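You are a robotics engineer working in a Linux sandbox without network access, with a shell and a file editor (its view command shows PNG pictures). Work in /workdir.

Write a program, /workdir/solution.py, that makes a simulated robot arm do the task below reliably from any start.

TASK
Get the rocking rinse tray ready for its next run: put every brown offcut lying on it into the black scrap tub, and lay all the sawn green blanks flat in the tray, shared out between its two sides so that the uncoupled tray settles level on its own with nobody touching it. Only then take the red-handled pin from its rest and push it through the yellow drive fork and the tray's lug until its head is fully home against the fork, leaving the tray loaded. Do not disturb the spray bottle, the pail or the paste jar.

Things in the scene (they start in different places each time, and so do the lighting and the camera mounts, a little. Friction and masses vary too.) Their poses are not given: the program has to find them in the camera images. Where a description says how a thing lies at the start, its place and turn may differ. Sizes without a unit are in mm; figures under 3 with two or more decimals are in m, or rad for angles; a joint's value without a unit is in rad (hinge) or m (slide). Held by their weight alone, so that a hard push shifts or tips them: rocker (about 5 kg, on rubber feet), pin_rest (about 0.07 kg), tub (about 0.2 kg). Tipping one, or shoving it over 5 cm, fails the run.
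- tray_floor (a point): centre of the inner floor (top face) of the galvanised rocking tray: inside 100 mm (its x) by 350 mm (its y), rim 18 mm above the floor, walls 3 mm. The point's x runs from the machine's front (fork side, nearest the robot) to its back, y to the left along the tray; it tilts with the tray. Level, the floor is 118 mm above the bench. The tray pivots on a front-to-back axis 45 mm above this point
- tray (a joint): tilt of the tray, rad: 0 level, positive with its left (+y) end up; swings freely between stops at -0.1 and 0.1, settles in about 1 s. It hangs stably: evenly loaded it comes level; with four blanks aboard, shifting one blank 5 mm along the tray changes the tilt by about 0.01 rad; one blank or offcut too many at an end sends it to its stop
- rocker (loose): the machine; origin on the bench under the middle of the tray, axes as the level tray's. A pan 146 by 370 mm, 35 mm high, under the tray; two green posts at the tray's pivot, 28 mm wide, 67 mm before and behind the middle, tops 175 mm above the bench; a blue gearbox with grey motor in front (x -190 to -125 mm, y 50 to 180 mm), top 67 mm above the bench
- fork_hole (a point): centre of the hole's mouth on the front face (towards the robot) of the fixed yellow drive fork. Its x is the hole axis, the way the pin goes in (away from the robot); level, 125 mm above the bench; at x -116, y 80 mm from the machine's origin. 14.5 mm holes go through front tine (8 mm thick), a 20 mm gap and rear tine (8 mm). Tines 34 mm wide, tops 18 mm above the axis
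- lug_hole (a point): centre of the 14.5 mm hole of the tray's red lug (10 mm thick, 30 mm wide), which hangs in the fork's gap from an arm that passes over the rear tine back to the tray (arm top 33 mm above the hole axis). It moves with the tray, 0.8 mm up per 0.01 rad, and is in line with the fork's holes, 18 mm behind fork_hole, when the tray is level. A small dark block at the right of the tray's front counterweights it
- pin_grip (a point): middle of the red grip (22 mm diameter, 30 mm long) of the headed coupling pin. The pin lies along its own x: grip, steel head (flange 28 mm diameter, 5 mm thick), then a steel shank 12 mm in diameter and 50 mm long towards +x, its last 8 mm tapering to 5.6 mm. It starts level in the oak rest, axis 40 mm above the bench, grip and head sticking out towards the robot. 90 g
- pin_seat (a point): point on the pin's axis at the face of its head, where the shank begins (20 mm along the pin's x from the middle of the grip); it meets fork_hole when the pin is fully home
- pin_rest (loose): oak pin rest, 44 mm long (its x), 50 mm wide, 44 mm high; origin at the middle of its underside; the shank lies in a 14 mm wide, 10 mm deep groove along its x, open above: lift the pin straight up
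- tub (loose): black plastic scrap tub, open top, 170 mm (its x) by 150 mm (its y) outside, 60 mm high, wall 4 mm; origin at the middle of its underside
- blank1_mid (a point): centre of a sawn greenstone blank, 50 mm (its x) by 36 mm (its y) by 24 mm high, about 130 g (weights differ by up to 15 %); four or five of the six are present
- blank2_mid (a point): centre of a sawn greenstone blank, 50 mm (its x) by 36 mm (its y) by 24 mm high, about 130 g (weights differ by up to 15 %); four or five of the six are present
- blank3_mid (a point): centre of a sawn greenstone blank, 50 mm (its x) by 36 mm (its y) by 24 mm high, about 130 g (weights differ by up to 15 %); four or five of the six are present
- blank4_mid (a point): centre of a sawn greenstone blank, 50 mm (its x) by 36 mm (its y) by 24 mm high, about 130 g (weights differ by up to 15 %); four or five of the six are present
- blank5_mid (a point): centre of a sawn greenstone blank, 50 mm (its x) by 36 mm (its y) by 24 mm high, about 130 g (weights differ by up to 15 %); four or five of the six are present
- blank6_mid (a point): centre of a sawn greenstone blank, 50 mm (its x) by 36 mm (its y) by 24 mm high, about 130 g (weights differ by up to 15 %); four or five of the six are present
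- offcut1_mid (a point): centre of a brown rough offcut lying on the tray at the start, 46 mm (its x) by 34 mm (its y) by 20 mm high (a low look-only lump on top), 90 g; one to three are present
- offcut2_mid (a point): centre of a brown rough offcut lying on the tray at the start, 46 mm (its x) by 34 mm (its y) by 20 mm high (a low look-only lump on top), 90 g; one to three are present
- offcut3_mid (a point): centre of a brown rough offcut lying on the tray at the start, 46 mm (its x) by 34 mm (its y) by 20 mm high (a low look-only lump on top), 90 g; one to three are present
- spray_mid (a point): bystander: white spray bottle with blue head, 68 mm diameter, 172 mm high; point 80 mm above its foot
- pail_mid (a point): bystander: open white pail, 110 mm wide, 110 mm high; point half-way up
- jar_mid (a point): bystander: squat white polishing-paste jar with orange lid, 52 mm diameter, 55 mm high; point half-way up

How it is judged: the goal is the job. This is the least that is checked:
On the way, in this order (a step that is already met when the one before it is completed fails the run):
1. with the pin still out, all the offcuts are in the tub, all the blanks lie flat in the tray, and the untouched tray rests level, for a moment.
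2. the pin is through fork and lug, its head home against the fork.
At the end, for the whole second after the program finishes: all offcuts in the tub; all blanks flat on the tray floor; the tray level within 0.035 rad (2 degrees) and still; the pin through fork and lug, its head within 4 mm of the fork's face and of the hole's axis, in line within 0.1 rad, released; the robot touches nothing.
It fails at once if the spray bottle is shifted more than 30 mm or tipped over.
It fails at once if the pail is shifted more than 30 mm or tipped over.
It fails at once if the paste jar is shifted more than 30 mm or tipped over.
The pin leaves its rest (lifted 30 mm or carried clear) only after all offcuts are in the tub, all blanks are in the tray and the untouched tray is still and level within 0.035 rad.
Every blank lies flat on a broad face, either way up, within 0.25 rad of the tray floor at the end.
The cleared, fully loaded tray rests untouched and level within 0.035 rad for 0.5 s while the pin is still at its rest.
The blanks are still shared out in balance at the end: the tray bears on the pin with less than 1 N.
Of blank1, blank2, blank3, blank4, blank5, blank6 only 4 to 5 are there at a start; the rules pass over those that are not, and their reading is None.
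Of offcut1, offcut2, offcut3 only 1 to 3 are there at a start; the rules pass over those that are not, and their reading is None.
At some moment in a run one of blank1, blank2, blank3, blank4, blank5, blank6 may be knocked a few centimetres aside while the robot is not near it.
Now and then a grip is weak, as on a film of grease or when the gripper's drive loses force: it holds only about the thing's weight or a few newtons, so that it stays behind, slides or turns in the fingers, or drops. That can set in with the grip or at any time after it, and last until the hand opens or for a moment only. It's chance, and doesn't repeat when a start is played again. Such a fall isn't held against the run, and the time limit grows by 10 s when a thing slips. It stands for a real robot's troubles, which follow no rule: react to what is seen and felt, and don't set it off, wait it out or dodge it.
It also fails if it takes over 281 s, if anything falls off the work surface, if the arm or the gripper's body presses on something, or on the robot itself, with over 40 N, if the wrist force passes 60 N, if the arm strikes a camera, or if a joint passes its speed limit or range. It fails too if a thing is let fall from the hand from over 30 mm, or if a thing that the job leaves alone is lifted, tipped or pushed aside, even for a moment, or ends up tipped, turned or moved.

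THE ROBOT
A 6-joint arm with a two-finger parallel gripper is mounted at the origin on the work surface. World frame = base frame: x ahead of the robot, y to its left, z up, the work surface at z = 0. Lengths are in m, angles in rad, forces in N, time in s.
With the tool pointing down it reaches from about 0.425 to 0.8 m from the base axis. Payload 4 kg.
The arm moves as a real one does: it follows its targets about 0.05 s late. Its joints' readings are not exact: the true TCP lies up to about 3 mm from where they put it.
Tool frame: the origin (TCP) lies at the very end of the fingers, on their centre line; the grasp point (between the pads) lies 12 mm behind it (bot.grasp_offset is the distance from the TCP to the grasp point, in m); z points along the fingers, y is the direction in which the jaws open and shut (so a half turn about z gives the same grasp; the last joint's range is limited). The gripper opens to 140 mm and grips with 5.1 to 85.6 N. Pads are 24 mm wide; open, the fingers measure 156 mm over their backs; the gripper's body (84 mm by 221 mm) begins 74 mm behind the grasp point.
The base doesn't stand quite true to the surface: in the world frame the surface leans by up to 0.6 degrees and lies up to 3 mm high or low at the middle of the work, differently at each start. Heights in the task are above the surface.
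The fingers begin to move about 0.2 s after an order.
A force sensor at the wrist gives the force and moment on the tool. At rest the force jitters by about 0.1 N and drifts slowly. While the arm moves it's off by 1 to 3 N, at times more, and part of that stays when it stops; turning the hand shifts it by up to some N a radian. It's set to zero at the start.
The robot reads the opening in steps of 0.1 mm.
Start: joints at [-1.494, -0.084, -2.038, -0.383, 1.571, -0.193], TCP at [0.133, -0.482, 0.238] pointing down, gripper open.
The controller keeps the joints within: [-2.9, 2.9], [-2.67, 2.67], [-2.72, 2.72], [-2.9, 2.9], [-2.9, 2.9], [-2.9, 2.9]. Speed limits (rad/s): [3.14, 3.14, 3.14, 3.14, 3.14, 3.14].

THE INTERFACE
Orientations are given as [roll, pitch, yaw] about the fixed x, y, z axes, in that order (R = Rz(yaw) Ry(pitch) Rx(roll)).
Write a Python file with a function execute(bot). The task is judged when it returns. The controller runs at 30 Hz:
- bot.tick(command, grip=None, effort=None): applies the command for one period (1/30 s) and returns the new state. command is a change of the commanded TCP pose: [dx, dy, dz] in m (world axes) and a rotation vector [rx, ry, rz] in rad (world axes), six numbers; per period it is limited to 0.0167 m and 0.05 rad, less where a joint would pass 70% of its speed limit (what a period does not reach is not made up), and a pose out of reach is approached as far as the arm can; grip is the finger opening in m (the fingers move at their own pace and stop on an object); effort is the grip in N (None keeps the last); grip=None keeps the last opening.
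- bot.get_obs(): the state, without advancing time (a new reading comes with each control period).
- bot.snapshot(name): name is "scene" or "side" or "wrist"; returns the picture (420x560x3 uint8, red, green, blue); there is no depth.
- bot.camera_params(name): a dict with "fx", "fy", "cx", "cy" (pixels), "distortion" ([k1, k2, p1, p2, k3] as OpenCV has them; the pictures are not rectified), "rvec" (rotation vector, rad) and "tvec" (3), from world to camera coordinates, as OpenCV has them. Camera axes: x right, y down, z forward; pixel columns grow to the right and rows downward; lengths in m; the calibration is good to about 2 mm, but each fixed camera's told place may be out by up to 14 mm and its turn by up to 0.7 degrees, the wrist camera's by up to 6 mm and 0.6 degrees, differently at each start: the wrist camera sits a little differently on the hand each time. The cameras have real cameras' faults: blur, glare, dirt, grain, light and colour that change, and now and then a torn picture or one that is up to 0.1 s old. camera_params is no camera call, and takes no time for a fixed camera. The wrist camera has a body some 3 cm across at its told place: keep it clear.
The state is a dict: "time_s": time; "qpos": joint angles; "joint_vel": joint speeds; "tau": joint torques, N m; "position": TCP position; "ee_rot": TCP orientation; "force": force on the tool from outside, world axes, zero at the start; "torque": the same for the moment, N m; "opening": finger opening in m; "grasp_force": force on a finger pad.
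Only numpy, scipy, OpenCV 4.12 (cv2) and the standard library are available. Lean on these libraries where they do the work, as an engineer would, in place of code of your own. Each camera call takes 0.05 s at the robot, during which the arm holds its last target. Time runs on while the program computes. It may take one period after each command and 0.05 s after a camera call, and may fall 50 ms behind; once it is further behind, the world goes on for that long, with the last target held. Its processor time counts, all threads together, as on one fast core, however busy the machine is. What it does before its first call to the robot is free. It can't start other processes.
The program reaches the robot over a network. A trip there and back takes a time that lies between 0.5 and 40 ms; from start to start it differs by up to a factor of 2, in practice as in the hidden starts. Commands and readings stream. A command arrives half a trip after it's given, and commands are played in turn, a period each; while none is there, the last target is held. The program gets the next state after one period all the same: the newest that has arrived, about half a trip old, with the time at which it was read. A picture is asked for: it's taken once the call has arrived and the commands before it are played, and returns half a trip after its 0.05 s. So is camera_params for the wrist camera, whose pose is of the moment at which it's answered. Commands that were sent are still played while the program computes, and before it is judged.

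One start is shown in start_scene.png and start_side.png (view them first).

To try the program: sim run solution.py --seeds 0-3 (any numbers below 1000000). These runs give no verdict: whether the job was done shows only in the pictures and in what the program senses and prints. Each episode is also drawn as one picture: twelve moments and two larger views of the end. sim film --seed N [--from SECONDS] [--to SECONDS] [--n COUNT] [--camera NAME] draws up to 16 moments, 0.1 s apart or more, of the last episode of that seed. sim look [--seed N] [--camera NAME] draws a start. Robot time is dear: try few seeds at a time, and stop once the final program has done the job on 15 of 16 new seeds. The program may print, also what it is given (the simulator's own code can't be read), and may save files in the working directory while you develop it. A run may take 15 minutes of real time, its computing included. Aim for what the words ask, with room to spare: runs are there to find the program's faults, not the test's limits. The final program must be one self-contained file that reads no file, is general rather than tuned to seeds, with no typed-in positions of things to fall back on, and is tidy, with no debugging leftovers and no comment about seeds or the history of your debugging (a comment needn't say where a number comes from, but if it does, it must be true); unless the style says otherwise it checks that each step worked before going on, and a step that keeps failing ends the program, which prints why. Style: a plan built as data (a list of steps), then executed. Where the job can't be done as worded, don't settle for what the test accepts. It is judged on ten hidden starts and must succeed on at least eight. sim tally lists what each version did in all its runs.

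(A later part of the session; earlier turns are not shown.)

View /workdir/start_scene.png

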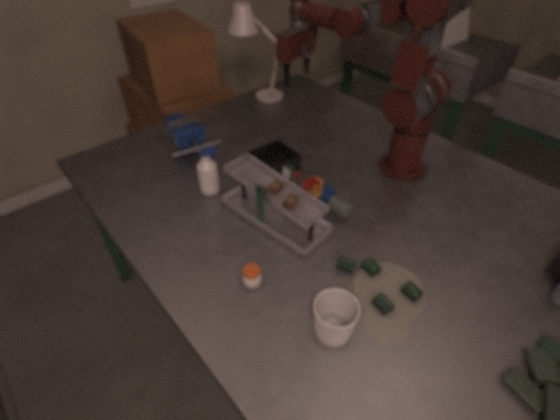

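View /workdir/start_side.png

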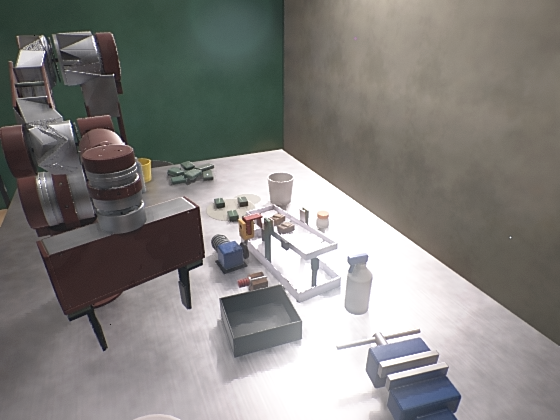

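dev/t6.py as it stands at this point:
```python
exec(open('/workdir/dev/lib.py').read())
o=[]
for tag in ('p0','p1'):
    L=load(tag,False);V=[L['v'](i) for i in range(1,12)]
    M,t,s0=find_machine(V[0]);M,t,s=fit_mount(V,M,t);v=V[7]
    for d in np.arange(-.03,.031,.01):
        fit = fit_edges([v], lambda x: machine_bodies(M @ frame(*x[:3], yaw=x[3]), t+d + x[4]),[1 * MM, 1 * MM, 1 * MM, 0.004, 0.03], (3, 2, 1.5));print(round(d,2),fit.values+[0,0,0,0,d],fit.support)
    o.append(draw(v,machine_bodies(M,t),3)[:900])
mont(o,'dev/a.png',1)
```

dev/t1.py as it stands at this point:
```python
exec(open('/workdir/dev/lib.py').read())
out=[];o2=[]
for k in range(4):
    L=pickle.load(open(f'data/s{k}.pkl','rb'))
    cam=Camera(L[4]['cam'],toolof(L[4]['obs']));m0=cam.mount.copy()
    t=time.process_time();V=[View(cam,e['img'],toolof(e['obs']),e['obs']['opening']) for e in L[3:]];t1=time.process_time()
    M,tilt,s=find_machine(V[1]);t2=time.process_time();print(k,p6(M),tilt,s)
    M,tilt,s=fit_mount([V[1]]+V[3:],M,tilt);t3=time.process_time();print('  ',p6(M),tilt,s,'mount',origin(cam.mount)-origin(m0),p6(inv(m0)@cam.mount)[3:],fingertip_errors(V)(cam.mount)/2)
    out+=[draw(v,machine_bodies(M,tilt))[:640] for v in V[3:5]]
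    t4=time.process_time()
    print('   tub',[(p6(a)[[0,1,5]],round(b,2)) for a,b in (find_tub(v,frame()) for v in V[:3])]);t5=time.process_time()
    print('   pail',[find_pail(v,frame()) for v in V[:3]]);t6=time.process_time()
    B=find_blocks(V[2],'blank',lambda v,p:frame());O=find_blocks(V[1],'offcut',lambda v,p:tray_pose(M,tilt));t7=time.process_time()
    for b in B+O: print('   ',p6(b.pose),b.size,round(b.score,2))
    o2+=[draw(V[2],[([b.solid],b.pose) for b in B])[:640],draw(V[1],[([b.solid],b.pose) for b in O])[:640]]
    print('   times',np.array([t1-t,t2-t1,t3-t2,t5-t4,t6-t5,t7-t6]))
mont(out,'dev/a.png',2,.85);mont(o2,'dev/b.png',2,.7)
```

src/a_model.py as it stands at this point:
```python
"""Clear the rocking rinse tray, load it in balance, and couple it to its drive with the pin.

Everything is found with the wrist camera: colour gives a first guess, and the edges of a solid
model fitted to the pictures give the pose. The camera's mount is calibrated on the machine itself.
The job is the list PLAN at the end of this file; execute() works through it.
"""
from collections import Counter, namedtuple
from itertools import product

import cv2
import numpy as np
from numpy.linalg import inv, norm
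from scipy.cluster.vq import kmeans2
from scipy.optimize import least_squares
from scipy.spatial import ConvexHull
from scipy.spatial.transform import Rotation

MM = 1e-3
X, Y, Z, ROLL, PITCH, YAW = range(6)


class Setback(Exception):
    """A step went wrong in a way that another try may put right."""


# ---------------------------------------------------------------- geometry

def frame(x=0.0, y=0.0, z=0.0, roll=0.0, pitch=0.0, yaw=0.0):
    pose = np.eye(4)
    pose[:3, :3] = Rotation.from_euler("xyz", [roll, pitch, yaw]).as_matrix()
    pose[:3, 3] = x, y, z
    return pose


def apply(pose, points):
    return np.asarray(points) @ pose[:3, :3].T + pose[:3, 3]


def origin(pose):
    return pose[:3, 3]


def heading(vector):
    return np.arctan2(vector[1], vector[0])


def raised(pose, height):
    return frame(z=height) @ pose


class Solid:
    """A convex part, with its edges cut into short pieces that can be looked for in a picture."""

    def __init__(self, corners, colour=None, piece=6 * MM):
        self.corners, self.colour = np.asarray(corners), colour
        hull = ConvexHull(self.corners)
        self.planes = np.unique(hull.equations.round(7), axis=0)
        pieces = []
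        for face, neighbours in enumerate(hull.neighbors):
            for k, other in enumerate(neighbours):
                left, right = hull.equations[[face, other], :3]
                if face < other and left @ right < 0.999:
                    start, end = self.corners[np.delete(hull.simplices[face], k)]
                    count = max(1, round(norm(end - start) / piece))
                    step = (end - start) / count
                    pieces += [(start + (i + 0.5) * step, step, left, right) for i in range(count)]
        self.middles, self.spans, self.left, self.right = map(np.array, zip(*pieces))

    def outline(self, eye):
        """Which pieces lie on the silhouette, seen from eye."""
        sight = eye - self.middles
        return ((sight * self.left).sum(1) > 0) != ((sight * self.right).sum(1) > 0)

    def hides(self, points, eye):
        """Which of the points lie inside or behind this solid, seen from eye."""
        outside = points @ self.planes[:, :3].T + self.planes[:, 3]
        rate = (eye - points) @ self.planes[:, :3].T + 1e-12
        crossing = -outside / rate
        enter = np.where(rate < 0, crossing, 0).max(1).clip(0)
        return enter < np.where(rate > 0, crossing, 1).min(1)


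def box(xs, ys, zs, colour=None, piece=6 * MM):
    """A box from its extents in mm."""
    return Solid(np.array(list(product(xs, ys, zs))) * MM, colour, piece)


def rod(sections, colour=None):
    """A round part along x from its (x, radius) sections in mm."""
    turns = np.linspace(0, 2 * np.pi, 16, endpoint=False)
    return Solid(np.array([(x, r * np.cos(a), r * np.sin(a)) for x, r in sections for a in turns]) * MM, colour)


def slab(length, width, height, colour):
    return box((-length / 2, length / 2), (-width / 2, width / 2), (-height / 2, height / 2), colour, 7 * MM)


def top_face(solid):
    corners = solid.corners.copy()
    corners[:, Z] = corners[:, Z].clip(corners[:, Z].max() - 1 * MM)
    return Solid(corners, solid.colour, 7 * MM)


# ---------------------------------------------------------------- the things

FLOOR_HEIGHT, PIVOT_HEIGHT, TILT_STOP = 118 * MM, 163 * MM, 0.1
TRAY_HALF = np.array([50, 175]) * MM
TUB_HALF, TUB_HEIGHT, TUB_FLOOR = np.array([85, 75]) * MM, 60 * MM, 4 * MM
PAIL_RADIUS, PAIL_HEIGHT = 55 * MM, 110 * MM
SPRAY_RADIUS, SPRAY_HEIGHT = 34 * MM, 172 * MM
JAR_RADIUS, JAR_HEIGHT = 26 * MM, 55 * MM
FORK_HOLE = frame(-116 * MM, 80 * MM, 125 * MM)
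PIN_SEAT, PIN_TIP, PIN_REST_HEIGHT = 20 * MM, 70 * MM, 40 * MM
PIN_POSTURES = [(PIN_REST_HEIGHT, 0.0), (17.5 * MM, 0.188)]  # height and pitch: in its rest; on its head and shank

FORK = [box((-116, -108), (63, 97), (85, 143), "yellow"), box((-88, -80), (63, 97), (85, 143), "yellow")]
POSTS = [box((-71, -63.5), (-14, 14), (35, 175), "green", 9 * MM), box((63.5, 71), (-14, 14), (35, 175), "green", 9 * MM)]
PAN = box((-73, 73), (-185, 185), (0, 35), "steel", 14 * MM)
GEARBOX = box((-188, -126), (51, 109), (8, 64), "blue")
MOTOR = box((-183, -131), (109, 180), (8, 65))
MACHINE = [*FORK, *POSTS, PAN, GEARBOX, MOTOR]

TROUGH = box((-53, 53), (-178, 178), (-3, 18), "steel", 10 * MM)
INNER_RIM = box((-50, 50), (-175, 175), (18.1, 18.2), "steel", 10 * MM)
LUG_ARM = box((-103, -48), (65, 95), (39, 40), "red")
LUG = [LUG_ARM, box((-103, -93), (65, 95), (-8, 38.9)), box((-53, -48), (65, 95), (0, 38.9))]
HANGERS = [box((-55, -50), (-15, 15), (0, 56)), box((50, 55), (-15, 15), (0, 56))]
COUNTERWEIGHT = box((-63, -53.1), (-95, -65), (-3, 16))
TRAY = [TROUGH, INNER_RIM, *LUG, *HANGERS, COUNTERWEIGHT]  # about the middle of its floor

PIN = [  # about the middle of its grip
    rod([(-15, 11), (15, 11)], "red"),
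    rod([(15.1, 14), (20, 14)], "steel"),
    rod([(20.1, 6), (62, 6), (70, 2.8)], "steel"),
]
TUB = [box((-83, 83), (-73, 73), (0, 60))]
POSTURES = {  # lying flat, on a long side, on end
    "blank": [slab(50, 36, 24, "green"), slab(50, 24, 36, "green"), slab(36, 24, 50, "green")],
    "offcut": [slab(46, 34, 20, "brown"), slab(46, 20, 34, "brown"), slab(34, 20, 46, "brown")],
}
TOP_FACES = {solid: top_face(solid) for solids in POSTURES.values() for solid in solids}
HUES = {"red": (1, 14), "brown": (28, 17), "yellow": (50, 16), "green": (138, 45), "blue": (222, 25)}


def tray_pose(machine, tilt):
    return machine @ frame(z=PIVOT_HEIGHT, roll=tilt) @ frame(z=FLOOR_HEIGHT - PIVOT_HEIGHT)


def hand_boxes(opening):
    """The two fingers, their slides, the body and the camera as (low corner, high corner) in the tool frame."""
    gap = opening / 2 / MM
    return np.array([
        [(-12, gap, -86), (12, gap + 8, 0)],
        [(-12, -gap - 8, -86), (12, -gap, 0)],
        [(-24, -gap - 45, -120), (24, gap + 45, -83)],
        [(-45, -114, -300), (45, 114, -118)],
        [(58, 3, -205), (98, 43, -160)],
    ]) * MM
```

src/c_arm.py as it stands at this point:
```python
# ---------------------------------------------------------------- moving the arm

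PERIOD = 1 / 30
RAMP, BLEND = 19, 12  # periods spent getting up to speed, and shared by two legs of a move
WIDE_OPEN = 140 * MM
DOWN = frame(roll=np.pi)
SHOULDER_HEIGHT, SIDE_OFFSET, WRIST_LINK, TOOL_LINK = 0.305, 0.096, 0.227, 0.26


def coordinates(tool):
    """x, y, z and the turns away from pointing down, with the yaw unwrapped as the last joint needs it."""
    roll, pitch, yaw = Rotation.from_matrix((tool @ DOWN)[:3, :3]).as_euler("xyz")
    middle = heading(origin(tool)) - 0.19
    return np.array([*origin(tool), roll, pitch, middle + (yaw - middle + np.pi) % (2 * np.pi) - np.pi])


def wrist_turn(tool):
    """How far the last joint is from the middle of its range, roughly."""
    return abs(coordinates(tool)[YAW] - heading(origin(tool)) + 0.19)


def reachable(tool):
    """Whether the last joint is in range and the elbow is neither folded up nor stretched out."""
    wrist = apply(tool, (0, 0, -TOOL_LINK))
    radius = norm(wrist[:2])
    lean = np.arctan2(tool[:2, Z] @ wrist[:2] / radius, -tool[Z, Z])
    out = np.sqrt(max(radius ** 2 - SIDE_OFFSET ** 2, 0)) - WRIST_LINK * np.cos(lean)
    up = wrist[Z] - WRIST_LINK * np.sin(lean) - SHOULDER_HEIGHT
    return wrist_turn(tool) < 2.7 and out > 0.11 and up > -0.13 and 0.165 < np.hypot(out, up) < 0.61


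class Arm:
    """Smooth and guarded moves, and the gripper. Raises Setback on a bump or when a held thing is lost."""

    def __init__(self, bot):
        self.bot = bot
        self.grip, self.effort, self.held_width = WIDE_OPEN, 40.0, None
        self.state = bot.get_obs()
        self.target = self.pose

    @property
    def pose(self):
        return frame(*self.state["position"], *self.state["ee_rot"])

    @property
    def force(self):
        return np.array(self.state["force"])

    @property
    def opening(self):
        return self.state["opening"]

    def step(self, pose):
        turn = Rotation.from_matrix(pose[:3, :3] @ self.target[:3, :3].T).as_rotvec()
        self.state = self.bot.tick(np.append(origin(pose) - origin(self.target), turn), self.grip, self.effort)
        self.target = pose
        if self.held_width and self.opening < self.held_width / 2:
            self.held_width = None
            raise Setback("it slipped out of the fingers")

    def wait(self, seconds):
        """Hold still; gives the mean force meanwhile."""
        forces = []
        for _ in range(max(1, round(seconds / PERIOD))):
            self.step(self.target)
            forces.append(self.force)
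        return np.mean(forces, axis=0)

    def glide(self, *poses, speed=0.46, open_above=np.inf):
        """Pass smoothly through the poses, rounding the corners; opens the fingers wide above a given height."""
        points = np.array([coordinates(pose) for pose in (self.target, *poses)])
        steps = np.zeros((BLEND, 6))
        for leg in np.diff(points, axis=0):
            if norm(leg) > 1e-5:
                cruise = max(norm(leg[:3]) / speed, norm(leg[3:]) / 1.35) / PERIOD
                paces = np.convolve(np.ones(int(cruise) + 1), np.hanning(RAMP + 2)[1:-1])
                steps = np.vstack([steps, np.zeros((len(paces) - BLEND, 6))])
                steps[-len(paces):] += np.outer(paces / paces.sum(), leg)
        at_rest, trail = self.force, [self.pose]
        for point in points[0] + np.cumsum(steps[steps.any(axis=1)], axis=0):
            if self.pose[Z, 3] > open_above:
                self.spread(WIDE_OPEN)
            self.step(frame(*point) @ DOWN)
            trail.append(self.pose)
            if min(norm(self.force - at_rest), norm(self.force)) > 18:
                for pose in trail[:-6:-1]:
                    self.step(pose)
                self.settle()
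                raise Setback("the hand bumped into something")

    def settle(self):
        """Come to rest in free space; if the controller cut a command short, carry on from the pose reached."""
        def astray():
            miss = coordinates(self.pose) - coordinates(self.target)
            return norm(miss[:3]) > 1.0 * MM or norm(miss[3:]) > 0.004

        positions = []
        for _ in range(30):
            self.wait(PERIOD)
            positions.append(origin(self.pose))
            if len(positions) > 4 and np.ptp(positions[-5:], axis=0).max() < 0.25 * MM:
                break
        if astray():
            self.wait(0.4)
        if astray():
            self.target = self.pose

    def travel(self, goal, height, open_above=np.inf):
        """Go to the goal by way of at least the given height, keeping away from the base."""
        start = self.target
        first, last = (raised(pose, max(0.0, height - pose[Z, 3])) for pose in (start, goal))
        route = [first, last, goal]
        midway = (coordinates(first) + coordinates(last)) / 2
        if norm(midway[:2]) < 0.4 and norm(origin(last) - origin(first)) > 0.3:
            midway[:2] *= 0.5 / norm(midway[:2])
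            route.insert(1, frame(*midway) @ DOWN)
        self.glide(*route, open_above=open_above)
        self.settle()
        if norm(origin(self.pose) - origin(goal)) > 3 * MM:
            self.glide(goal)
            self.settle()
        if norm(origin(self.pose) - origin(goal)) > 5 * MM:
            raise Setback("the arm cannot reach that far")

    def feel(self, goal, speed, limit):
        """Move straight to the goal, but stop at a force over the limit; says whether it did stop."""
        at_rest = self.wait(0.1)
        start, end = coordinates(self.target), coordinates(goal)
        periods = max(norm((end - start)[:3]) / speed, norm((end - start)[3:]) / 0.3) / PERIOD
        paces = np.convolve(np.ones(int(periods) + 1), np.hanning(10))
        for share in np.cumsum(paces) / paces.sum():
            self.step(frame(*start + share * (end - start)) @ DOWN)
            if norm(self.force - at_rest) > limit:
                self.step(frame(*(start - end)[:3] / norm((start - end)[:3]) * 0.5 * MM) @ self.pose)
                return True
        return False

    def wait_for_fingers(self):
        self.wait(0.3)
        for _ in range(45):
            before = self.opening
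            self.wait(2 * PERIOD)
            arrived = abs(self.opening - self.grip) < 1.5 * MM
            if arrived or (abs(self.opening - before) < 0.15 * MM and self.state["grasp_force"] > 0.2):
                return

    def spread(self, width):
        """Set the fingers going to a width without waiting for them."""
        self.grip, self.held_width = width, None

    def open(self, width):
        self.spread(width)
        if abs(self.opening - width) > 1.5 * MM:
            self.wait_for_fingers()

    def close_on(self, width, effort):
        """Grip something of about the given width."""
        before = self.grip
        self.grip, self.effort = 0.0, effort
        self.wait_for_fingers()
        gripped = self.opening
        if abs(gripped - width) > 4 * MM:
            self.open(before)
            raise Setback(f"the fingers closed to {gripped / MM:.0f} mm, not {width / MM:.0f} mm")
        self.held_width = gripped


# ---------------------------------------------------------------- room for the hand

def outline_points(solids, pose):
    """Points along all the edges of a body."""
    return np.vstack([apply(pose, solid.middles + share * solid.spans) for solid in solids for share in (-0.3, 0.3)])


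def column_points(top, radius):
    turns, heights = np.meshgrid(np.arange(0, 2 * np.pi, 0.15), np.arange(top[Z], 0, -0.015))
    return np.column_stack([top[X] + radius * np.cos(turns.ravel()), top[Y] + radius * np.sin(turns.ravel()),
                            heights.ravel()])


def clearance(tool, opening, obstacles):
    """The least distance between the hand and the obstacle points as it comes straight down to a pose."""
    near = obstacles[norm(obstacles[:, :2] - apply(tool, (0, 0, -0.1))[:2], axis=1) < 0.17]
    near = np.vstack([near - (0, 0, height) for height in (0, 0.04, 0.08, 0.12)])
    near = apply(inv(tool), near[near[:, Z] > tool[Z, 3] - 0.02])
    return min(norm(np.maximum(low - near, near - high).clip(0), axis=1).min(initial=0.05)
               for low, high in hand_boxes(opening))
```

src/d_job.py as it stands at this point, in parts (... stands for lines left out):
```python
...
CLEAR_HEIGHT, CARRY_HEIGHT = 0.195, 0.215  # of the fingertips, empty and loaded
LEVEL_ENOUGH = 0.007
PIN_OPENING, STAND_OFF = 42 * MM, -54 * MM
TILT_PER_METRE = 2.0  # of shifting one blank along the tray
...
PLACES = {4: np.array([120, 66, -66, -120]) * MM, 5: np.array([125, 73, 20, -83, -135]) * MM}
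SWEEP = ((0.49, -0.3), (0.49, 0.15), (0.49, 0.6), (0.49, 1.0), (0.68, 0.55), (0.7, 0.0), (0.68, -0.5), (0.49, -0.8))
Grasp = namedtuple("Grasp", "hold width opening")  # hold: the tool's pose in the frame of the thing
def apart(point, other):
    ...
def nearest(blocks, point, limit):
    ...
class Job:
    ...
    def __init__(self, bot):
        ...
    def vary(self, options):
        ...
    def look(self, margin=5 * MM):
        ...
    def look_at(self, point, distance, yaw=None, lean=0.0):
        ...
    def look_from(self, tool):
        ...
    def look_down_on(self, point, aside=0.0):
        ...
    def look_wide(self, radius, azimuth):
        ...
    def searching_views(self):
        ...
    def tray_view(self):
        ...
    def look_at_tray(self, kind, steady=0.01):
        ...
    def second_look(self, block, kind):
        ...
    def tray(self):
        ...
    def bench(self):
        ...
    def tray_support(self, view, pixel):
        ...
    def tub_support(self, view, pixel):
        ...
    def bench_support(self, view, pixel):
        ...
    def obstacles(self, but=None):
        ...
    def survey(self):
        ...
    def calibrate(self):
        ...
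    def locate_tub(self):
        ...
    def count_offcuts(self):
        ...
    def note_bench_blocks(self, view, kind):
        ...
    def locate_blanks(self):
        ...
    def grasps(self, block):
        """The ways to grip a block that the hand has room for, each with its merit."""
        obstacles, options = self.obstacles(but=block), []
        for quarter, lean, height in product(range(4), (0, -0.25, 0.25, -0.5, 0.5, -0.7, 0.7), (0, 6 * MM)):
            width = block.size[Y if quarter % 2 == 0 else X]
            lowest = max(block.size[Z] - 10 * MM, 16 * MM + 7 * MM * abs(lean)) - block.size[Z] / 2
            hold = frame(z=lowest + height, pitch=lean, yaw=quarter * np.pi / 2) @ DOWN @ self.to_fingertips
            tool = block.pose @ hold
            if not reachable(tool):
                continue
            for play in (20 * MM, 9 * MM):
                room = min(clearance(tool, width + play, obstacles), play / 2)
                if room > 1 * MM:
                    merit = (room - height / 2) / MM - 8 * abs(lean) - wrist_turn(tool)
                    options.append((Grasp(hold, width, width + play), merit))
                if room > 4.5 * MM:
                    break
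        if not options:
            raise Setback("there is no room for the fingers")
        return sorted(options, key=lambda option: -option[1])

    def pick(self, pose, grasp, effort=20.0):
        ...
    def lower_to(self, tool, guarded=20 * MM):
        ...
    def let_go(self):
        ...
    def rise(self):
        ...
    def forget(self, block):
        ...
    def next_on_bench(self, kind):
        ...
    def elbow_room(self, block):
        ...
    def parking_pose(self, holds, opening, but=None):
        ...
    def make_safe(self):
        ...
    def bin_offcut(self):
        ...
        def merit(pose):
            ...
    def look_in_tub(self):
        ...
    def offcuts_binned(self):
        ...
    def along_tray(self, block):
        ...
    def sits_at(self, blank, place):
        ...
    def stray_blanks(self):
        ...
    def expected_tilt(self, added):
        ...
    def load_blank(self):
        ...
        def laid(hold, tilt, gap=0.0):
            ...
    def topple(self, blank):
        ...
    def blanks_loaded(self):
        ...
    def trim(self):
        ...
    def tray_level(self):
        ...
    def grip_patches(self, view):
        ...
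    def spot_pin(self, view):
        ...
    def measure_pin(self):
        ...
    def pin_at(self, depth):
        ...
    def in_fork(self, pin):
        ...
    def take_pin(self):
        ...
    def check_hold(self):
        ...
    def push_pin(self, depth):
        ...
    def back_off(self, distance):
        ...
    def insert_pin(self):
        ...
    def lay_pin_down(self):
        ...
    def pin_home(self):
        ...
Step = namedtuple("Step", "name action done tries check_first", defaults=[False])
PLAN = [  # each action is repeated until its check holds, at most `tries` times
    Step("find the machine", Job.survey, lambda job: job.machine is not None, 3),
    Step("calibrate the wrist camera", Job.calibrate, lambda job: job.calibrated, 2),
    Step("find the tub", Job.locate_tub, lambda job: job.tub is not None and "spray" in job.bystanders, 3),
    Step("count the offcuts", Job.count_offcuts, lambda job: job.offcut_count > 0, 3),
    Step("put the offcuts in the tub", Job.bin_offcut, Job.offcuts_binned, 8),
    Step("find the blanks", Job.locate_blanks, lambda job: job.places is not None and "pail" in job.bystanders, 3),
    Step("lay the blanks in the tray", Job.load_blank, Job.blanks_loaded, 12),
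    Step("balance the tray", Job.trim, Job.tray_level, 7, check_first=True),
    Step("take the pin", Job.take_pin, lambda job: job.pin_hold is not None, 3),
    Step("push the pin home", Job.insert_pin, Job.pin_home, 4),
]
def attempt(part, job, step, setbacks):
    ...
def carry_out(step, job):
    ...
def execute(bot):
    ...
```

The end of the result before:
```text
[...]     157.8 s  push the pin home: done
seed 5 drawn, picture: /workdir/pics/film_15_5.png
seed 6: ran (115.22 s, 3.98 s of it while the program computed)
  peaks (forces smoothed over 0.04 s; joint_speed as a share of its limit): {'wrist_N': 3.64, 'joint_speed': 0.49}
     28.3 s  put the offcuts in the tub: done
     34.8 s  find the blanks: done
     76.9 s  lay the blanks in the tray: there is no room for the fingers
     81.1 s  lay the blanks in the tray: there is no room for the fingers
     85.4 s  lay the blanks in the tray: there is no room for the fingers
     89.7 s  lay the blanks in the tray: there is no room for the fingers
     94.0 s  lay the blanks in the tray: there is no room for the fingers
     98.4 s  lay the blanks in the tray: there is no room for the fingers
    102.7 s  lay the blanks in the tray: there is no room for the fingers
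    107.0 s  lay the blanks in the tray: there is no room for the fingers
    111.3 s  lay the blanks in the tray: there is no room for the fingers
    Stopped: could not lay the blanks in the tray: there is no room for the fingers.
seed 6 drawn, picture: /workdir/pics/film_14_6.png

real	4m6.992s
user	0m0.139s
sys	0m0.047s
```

```bash
cd /workdir; grep -v measure_ data/r4.txt | sed -n 10,24p;grep -v measure_ data/r6.txt | sed -n 1,22p; sim film --seed 4 --from 101.8 --to 103.4 --n 3 --camera scene; python3 - <<'E'
exec(open('/workdir/dev/lib.py').read())
L=load(4);ticks(L,102.5,103.4,2);T=L['T'];print(T[(T[:,0]>103.1)&(T[:,0]<103.4)][:,12:]);ticks(L,51.6,52.5,2)
L=load(5);T=L['T'];print(T[T[:,0]>144][::8,[0,10,11]][:25].T)
o=[draw(L['v'](len(L['views'])-2),[],2)]
L=load(6);i=[i for i,v in enumerate(L['views']) if v['t']<77][-1];o+=[draw(L['v'](k),[],2) for k in (11,12,i)]
mont(o,'dev/a.png',2,.7)
E
```

View /workdir/dev/a.png

```text
  45.6 v15 find_blocks 579,397 y352 h24 s0.84 | 483,309 y252 h24 s0.94 | 584,280 y237 h24 s0.86
  45.6 v15 find_blocks 481,309 y251 h24 s0.88 | 420,489 y423 h24 s0.85 | 576,395 y349 h24 s0.89 | 583,280 y236 h24 s0.85
  45.6 v15 find_pail (array([0.6802, 0.328 , 0.1142]), 0.54)
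  47.4 v16 find_blocks 483,314 y257 h24 s0.79 | 575,396 y350 h24 s0.84 | 421,490 y423 h24 s0.93 | 584,279 y235 h24 s0.76
  56.5 v18 find_blocks 
  58.3 v19 find_blocks 483,309 y251 h24 s0.95 | 422,487 y421 h24 s0.80 | 583,279 y235 h24 s0.89
  69.9 v21 find_blocks 680,145 y119 h24 s0.89
  72.2 v22 find_blocks 575,396 y364 h24 s0.84 | 421,489 y436 h24 s0.95 | 584,279 y249 h24 s0.78
  83.6 v24 find_blocks 680,145 y119 h24 s0.89 | 673,93 y66 h24 s0.93
  85.5 v25 find_blocks 576,396 y364 h24 s0.94 | 583,281 y251 h24 s0.86
  98.6 v27 find_blocks 680,145 y119 h24 s0.87 | 656,-36 y-65 h24 s0.89 | 673,93 y66 h24 s0.93
 100.3 v28 find_blocks 584,280 y250 h24 s0.90
 106.4 v30 find_blocks 680,145 y119 h24 s0.88 | 656,-36 y-65 h24 s0.88 | 673,93 y65 h24 s0.94
 108.2 v31 find_blocks 583,280 y250 h24 s0.91
 114.1 v33 find_blocks 680,145 y119 h24 s0.89 | 656,-36 y-65 h24 s0.88 | 673,93 y65 h24 s0.93
   6.6 v2 find_machine (array([ 0.6515, -0.0591,  0.0055,  0.    ,  0.    , -0.0399]), -0.0383, 0.62)
  13.7 v5 fit_mount (array([ 0.6539, -0.059 ,  0.0031,  0.0026,  0.0081, -0.0404]), -0.0036, 0.67)
  13.7 v5 find_tub (array([ 0.4709, -0.4321,  0.0035,  0.    ,  0.    ,  0.0873]), 0.8)
  13.7 v5 find_tub (array([ 0.4702, -0.4301,  0.0035,  0.    ,  0.    ,  0.0873]), 0.52)
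  15.7 v7 find_blocks 657,-57 y2 h20 s0.78
  26.2 v8 find_blocks 474,-464 y-412 h20 s0.84
  28.3 v10 find_blocks 
  31.8 v12 find_blocks 620,243 y301 h24 s0.77 | 515,288 y342 h24 s0.87 | 575,419 y475 h24 s0.82 | 510,185 y238 h24 s0.81
  31.8 v12 find_blocks 512,289 y343 h24 s0.82 | 620,242 y300 h24 s0.89 | 574,418 y474 h24 s0.84 | 509,183 y236 h24 s0.76
  31.8 v12 find_pail (array([0.6926, 0.2419, 0.1137]), 0.55)
  34.8 v14 find_blocks 515,289 y342 h24 s0.90 | 621,243 y301 h24 s0.81 | 574,419 y475 h24 s0.81 | 510,183 y237 h24 s0.70
  34.8 v14 find_blocks 514,288 y341 h24 s0.86 | 619,244 y302 h24 s0.80 | 574,418 y474 h24 s0.82 | 509,183 y237 h24 s0.90
  34.8 v14 find_pail (array([0.6925, 0.243 , 0.1137]), 0.55)
  36.7 v15 find_blocks 619,244 y302 h24 s0.88 | 515,289 y342 h24 s0.72 | 574,419 y475 h24 s0.90
  48.7 v17 find_blocks 658,55 y119 h24 s0.91
  50.7 v18 find_blocks 515,288 y355 h24 s0.84 | 620,243 y314 h24 s0.89 | 510,183 y250 h24 s0.89
  61.2 v20 find_blocks 657,3 y66 h24 s0.91 | 658,55 y119 h24 s0.92
  63.0 v21 find_blocks 509,182 y249 h24 s0.90
  75.0 v23 find_blocks 657,2 y65 h24 s0.91 | 658,55 y118 h24 s0.92 | 652,-128 y-66 h24 s0.92
  76.9 v24 find_blocks 621,243 y314 h24 s0.75
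  79.2 v26 find_blocks 657,2 y65 h24 s0.85 | 658,55 y119 h24 s0.90 | 652,-128 y-66 h24 s0.92
  81.1 v27 find_blocks 620,243 y314 h24 s0.76
picture: /workdir/pics/part_2_4.png
102.52 [583.6 280.   42.1] [0.1 0.5 0.3] [ 1.9 -0.2 -0. ] 56.0 0.0
102.58 [583.6 280.   41.7] [0.1 0.5 0.7] [ 1.8 -0.   0.1] 56.0 0.0
102.65 [583.6 280.   40.5] [0.3 0.6 2.1] [ 2.  -0.3  0.1] 56.0 0.0
102.72 [583.6 280.   38.6] [0.9 0.8 3.4] [2.2 0.  0.5] 56.0 0.0
102.78 [583.6 280.   36.6] [0.5 0.7 2.8] [ 1.5 -0.3  0.2] 56.0 0.0
102.85 [583.6 280.   34.6] [-0.1  0.5  1.8] [ 1.2  0.1 -1.2] 56.0 0.0
102.92 [583.6 280.   32.6] [-0.1  0.5  1.6] [ 1.1 -0.4 -0.3] 56.0 0.0
102.98 [583.6 280.   30.6] [-0.2  0.5  1.5] [ 1.6 -0.3 -0.4] 56.0 0.0
103.05 [583.6 280.   28.6] [-0.3  0.5  1.4] [ 1.9 -0.3  0. ] 56.0 0.0
103.12 [583.6 280.   26.6] [-0.4  0.4  1.2] [ 1.6 -0.3  0.4] 56.0 0.0
103.18 [583.6 280.   24.6] [0.1 0.3 1.8] [ 1.1 -0.6  4.5] 56.0 0.0
103.25 [583.6 280.   22.6] [1.5 0.6 3.4] [0.1 0.9 7.9] 56.0 0.0
103.32 [585.2 280.5  26.5] [ 0.8  0.  -0.8] [ 2.8 -0.4  6.1] 56.0 0.0
103.38 [585.2 280.5  26.5] [ 0.4  0.5 -0.2] [ 2.  -0.7  0.5] 56.0 0.0
[[ 0.2997  0.7543 -1.7014 -0.8804  1.5709 -0.2385  0.0349 -0.0687  0.0195]
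 [ 0.2997  0.7568 -1.7014 -0.8828  1.5708 -0.2385 -0.0146 -0.0864  0.0146]
 [ 0.2999  0.759  -1.7009 -0.8861  1.5694 -0.2385 -0.372  -0.2571  0.0007]
 [ 0.2998  0.7608 -1.7    -0.8891  1.5699 -0.2384 -0.1897 -0.2425  0.0161]
 [ 0.2998  0.7629 -1.6991 -0.8922  1.569  -0.2384 -0.4908 -0.3575 -0.0221]
 [ 0.2999  0.7648 -1.6983 -0.8951  1.5684 -0.2381 -0.6046 -0.4119 -0.0595]
 [ 0.3     0.7653 -1.6977 -0.8951  1.5677 -0.2385 -0.46   -0.5601  0.0757]
 [ 0.3     0.7639 -1.698  -0.8933  1.5691 -0.2383 -0.003  -0.1072  0.0369]
 [ 0.3003  0.7633 -1.6979 -0.8923  1.5692 -0.2383  0.0041 -0.1061  0.0223]]
51.62 [421.2 490.    9.4] [ 0.1  0.6 -0. ] [ 1.3 -0.4  0.2] 56.0 0.0
51.68 [421.2 490.    9.4] [-0.   0.5 -0.2] [ 1.4 -0.4  0.1] 56.0 0.0
51.75 [421.2 490.    9.4] [ 0.   0.6 -0.1] [ 1.4 -0.3  0. ] 54.4 0.0
51.82 [421.2 490.    9.4] [ 0.1  0.6 -0.1] [ 1.5 -0.8  0.2] 43.8 0.0
51.88 [421.2 490.    9.4] [ 0.   0.5 -0.1] [ 1.1 -0.5 -0.2] 35.9 20.0
51.95 [421.2 490.    9.4] [ 0.   0.5 -0.2] [ 1.8 -0.3 -0.1] 35.9 20.0
52.02 [421.2 490.    9.7] [ 0.   0.5 -0.4] [ 1.7 -0.5 -0.2] 35.9 20.0
52.08 [421.2 490.   11.1] [-0.1  0.5 -1.7] [ 1.7 -0.3 -0.9] 35.9 5.5
52.15 [421.2 490.   15.5] [-0.2  0.4 -4.6] [ 1.5  0.2 -1.8] 36.0 4.4
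52.22 [421.2 490.   24.5] [-0.6 -0.  -9.2] [ 2.6 -0.6 -2.9] 35.9 4.4
52.28 [421.2 490.   39.2] [ -1.2  -0.5 -14.7] [ 1.3 -1.  -1.2] 35.9 4.4
52.35 [421.2 490.   59.6] [ -1.4  -0.7 -19.6] [ 1.8 -0.8 -2.7] 15.6 0.0
52.42 [421.2 490.   59.6] [0.7 1.2 1.9] [-0.6 -4.4  3.5] 3.8 0.0
52.48 [421.2 490.   59.6] [ 5.3  6.1 12.1] [2.6 2.6 8.2] 1.0 0.0
[[144.0333 144.3    144.5667 144.8333 145.1    145.3667 145.6333 145.9    146.1667 146.4333 146.7    146.9667 147.2333 147.5    147.7667 148.0333 148.3
  148.8333 149.1    149.3667 149.6333 149.9    150.1667 150.4333 150.7   ]
 [  0.0419   0.0419   0.0231   0.0216   0.0216   0.021    0.021    0.021    0.021    0.021    0.021    0.021    0.021    0.021    0.021    0.021    0.021
    0.021    0.021    0.021    0.021    0.021    0.021    0.021    0.021 ]
 [  0.       0.       0.0004  14.1447  13.0671  60.      60.      59.9999  59.9997  60.0001  60.0003  59.9999  60.0003  60.0001  59.9999  60.      60.
   60.0001  59.9999  60.      60.      59.9998  59.9998  59.9999  59.9997]]
```

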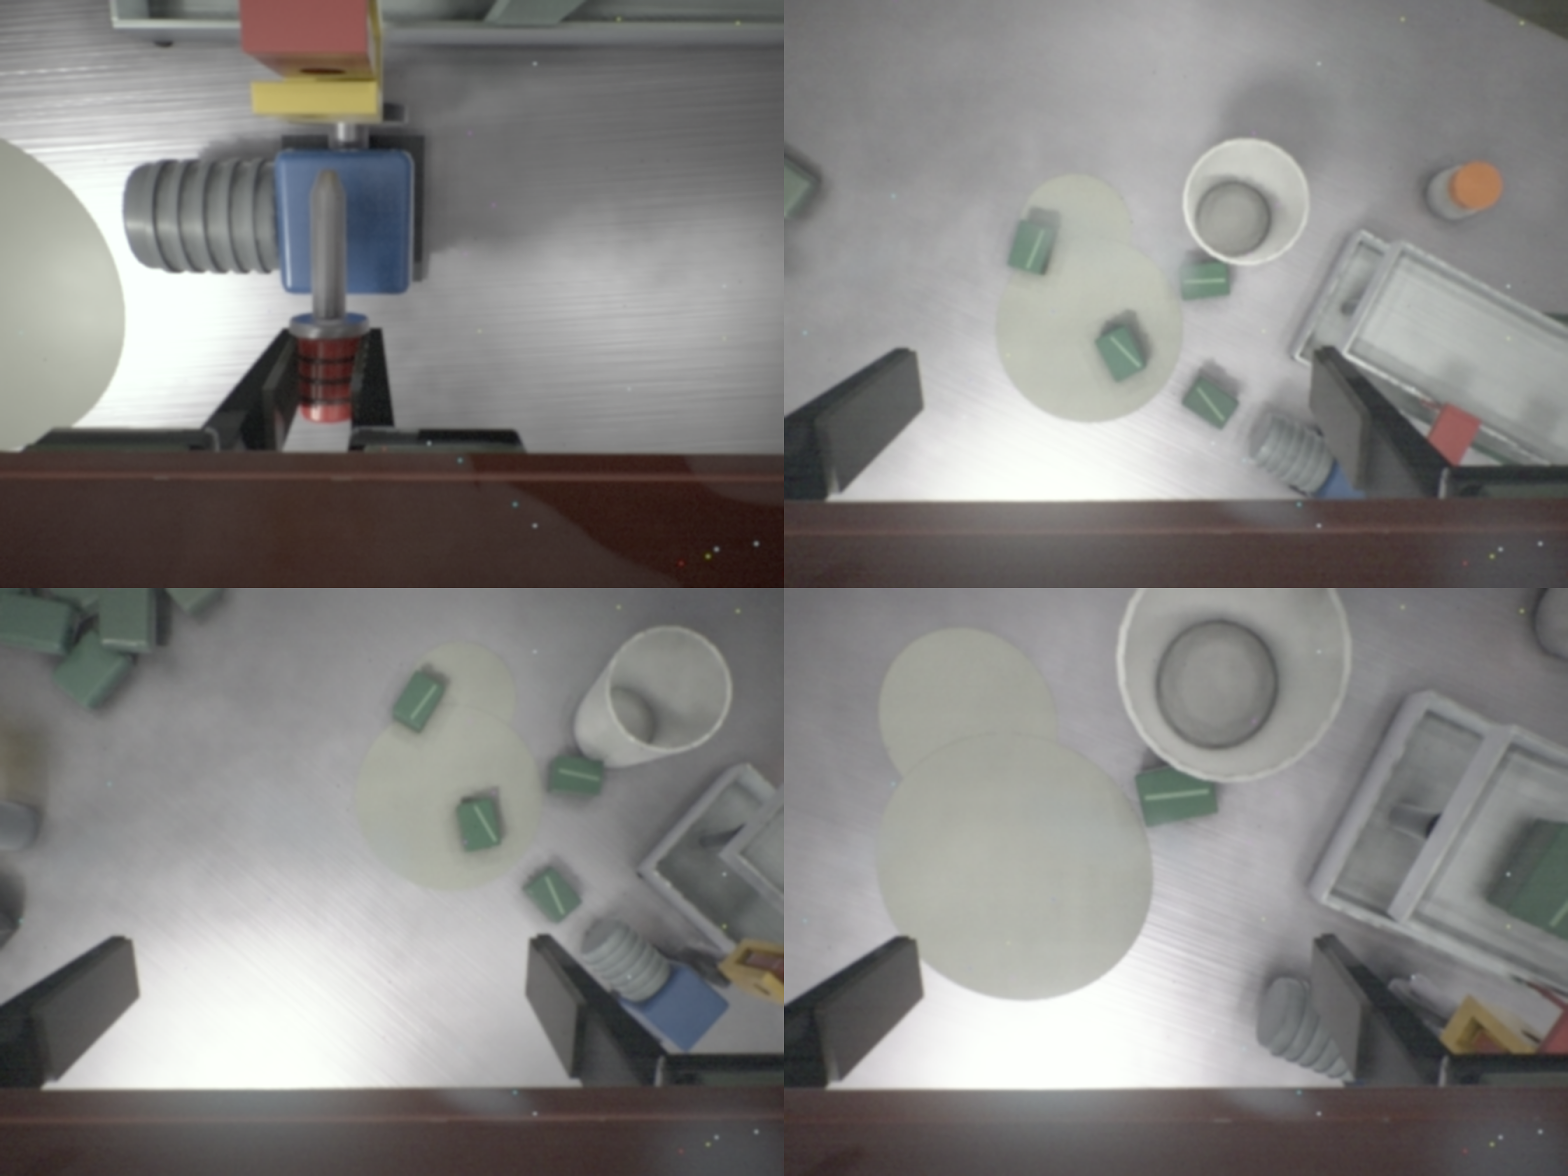

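```bash
cd /workdir; python3 - <<'E'
exec(open('/workdir/dev/lib.py').read())
o=[]
for k in (0,3):
    e=pickle.load(open(f'data/s{k}.pkl','rb'))[1];c=e['cam'];T=toolof(e['obs']);s=4
    im=cv2.resize((255*(e['img']/255)**.6).astype('uint8')[...,::-1],None,fx=s,fy=s,interpolation=cv2.INTER_CUBIC)
    for b,col in ((box((-12,12),(70,78),(-86,0)),(0,255,0)),(box((-12,12),(-78,-70),(-86,0)),(0,255,0)),(box((-20,20),(-110,110),(-185,-96)),(255,255,0))):
        p=cv2.projectPoints(apply(T,b.middles),c['rvec'],c['tvec'],np.array([[c['fx'],0,c['cx']],[0,c['fy'],c['cy']],[0,0,1]]),c['distortion'])[0][:,0]
        for q in p: cv2.circle(im,tuple(((q+.5)*s).astype(int).tolist()),1,col,-1)
    o.append(im[500:1560,50:950])
mont(o,'dev/a.png',2)
for s in (0,1,4,5,6):
    L=load(s);v=L['v'](2);sat=v.hsv[:,200:350,1].mean(1);row=300+np.argmax(sat[300:]>.2);m=L['mount'];d=m[:3,:3]@inv(L['camera'].matrix)@[275,row,1]
    print(s,row,origin(m),[round(1e3*(m[0,3]+d[0]*(z-m[2,3])/d[2]),1) for z in(-.086,-.096,-.11,-.125)])
E
sim film --seed 4 --from 11 --to 11.1 --n 1 --camera side
```

View /workdir/dev/a.png

```text
0 363 [ 0.0808  0.0209 -0.1794] [np.float64(10.5), np.float64(18.1), np.float64(28.6), np.float64(39.9)]
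1 357 [ 0.0803  0.028  -0.1803] [np.float64(11.2), np.float64(18.6), np.float64(28.8), np.float64(39.8)]
4 330 [ 0.0766  0.0243 -0.186 ] [np.float64(12.8), np.float64(19.1), np.float64(28.1), np.float64(37.6)]
5 324 [ 0.074   0.0224 -0.1834] [np.float64(13.4), np.float64(19.7), np.float64(28.4), np.float64(37.7)]
6 300 [ 0.0776  0.0218 -0.1771] [np.float64(28.7), np.float64(34.1), np.float64(41.6), np.float64(49.7)]
picture: /workdir/pics/part_3_4.png
```

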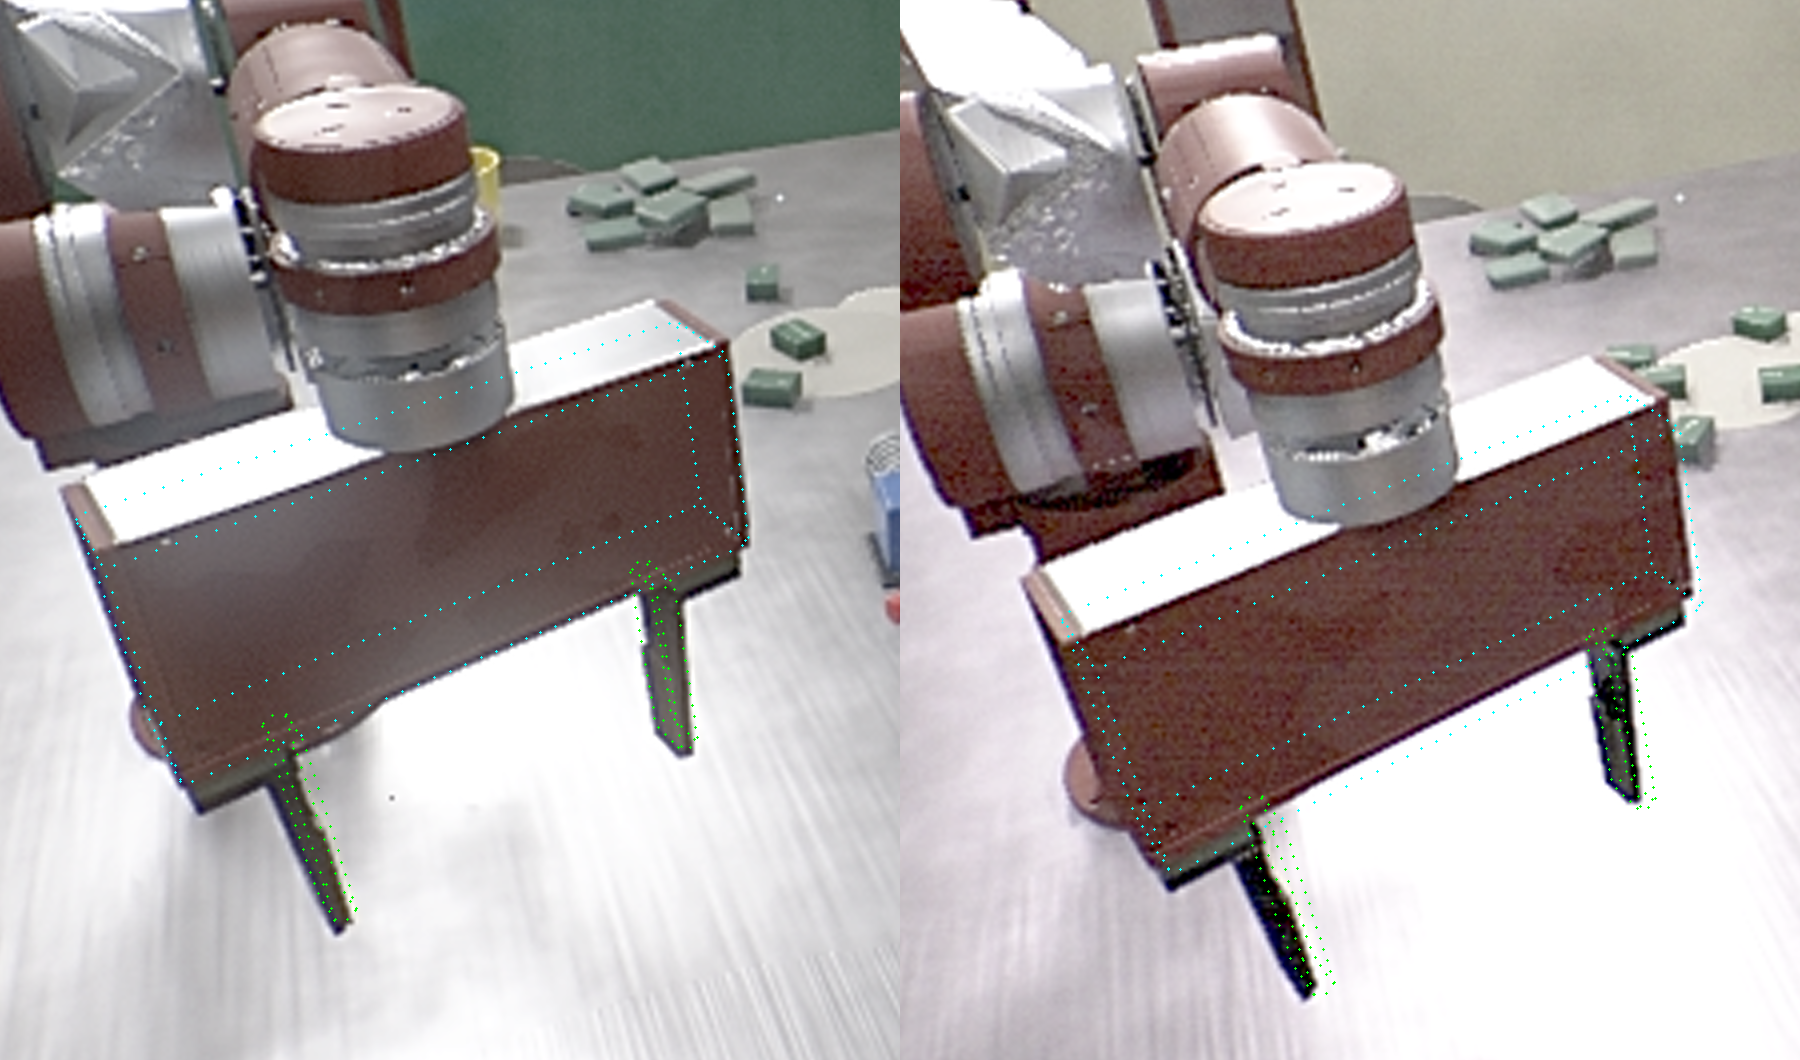

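```bash
cd /workdir; python3 - <<'E'
exec(open('dev/ed.py').read())
with F('a_model.py') as f:
    f.r("their slides, the body and the camera as","their slides, the body, the wrist and the camera as")
    f.between("        [(-24, -gap - 45","        [(58,","        [(-24, -gap - 45, -100), (24, gap + 45, -84)],\n        [(-32, -113, -190), (32, 113, -93)],\n        [(-44, -44, -300), (44, 44, -190)],\n")
with F('c_arm.py') as f:
    f.r("up > -0.13","up > -0.18")
    f.s=f.s[:f.s.index("def clearance")]+'''def clearances(tool, opening, obstacles):
    """How near the fingers, and the rest of the hand, get to the obstacle points on the way down to a pose."""
    near = obstacles[norm(obstacles[:, :2] - apply(tool, (0, 0, -0.1))[:2], axis=1) < 0.17]
    near = np.vstack([near - (0, 0, height) for height in (0, 0.04, 0.08, 0.12)])
    near = apply(inv(tool), near[near[:, Z] > tool[Z, 3] - 0.02])
    gaps = [norm(np.maximum(low - near, near - high).clip(0), axis=1).min(initial=0.05)
            for low, high in hand_boxes(opening)]
    return min(gaps[:2]), min(gaps[2:])


def clearance(tool, opening, obstacles):
    """One measure of the room for the hand, in which the body needs twice as much as the fingers."""
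    fingers, body = clearances(tool, opening, obstacles)
    return min(fingers, body / 2)


'''
    f.between("def clearances","    near = obstacles[",'''def clearance(tool, opening, obstacles):
    """The room between the hand and the obstacle points on the way down to a pose; the body's counts half."""
''')
    f.s=f.s[:f.s.index("    return min(gaps[:2])")]+"    return min(*gaps[:2], min(gaps[2:]) / 2)\n\n\n"
with F('d_job.py') as f:
    f.r("(0, -0.25, 0.25, -0.5, 0.5, -0.7, 0.7)","(0, -0.2, 0.2, -0.35, 0.35, -0.5, 0.5, -0.7, 0.7)")
E
cat > dev/mc.py <<'E'
exec(open('/workdir/dev/lib.py').read())
P={0:(0.763,0.25),1:(.7506,.3097),4:(0.6807, 0.3277),5:(.72,.297),6:(0.6926, 0.2419)}
rng=np.random.default_rng(0)
for s,p in P.items():
    L=load(s);j=fakejob(L);j.bystanders['pail']=column_points(np.array([*p, 0.1142]),.06);j.tilt=-.1;ms=[]
    if s in(4,6):
        b=Block(frame(.584,.28,.016,yaw=.56) if s==4 else frame(.62,.243,.016,yaw=2.05),POSTURES['blank'][0],1)
        try:g,m=j.grasps(b)[0];print(m,g.opening,p6(g.hold@DOWN))
        except Setback: print('none')
    ob=j.obstacles();ob=ob[ob[:,2]<.07]
    while len(ms)<120:
        q=rng.uniform((.35,.18),(.65,.5))
        if norm(q-p)<.072 or norm(q)<.45 or norm(outline_points(MACHINE,j.machine)[:,:2]-q,axis=1).min()<.04 or apply(inv(j.machine),[*q,0])[1]<.2: continue
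        b=Block(frame(*q,.016,yaw=rng.uniform(0,3.14)),POSTURES['blank'][0],1)
        try: ms.append(j.grasps(b)[0][1])
        except Setback: ms.append(-99)
    ms=np.array(ms);print(s,(ms==-99).mean(),(ms<0).mean())
E
OPENBLAS_NUM_THREADS=1 python3 dev/mc.py
```

```text
0 0.0 0.0
1 0.008333333333333333 0.008333333333333333
none
4 0.06666666666666667 0.09166666666666666
5 0.016666666666666666 0.025
none
6 0.03333333333333333 0.03333333333333333
```

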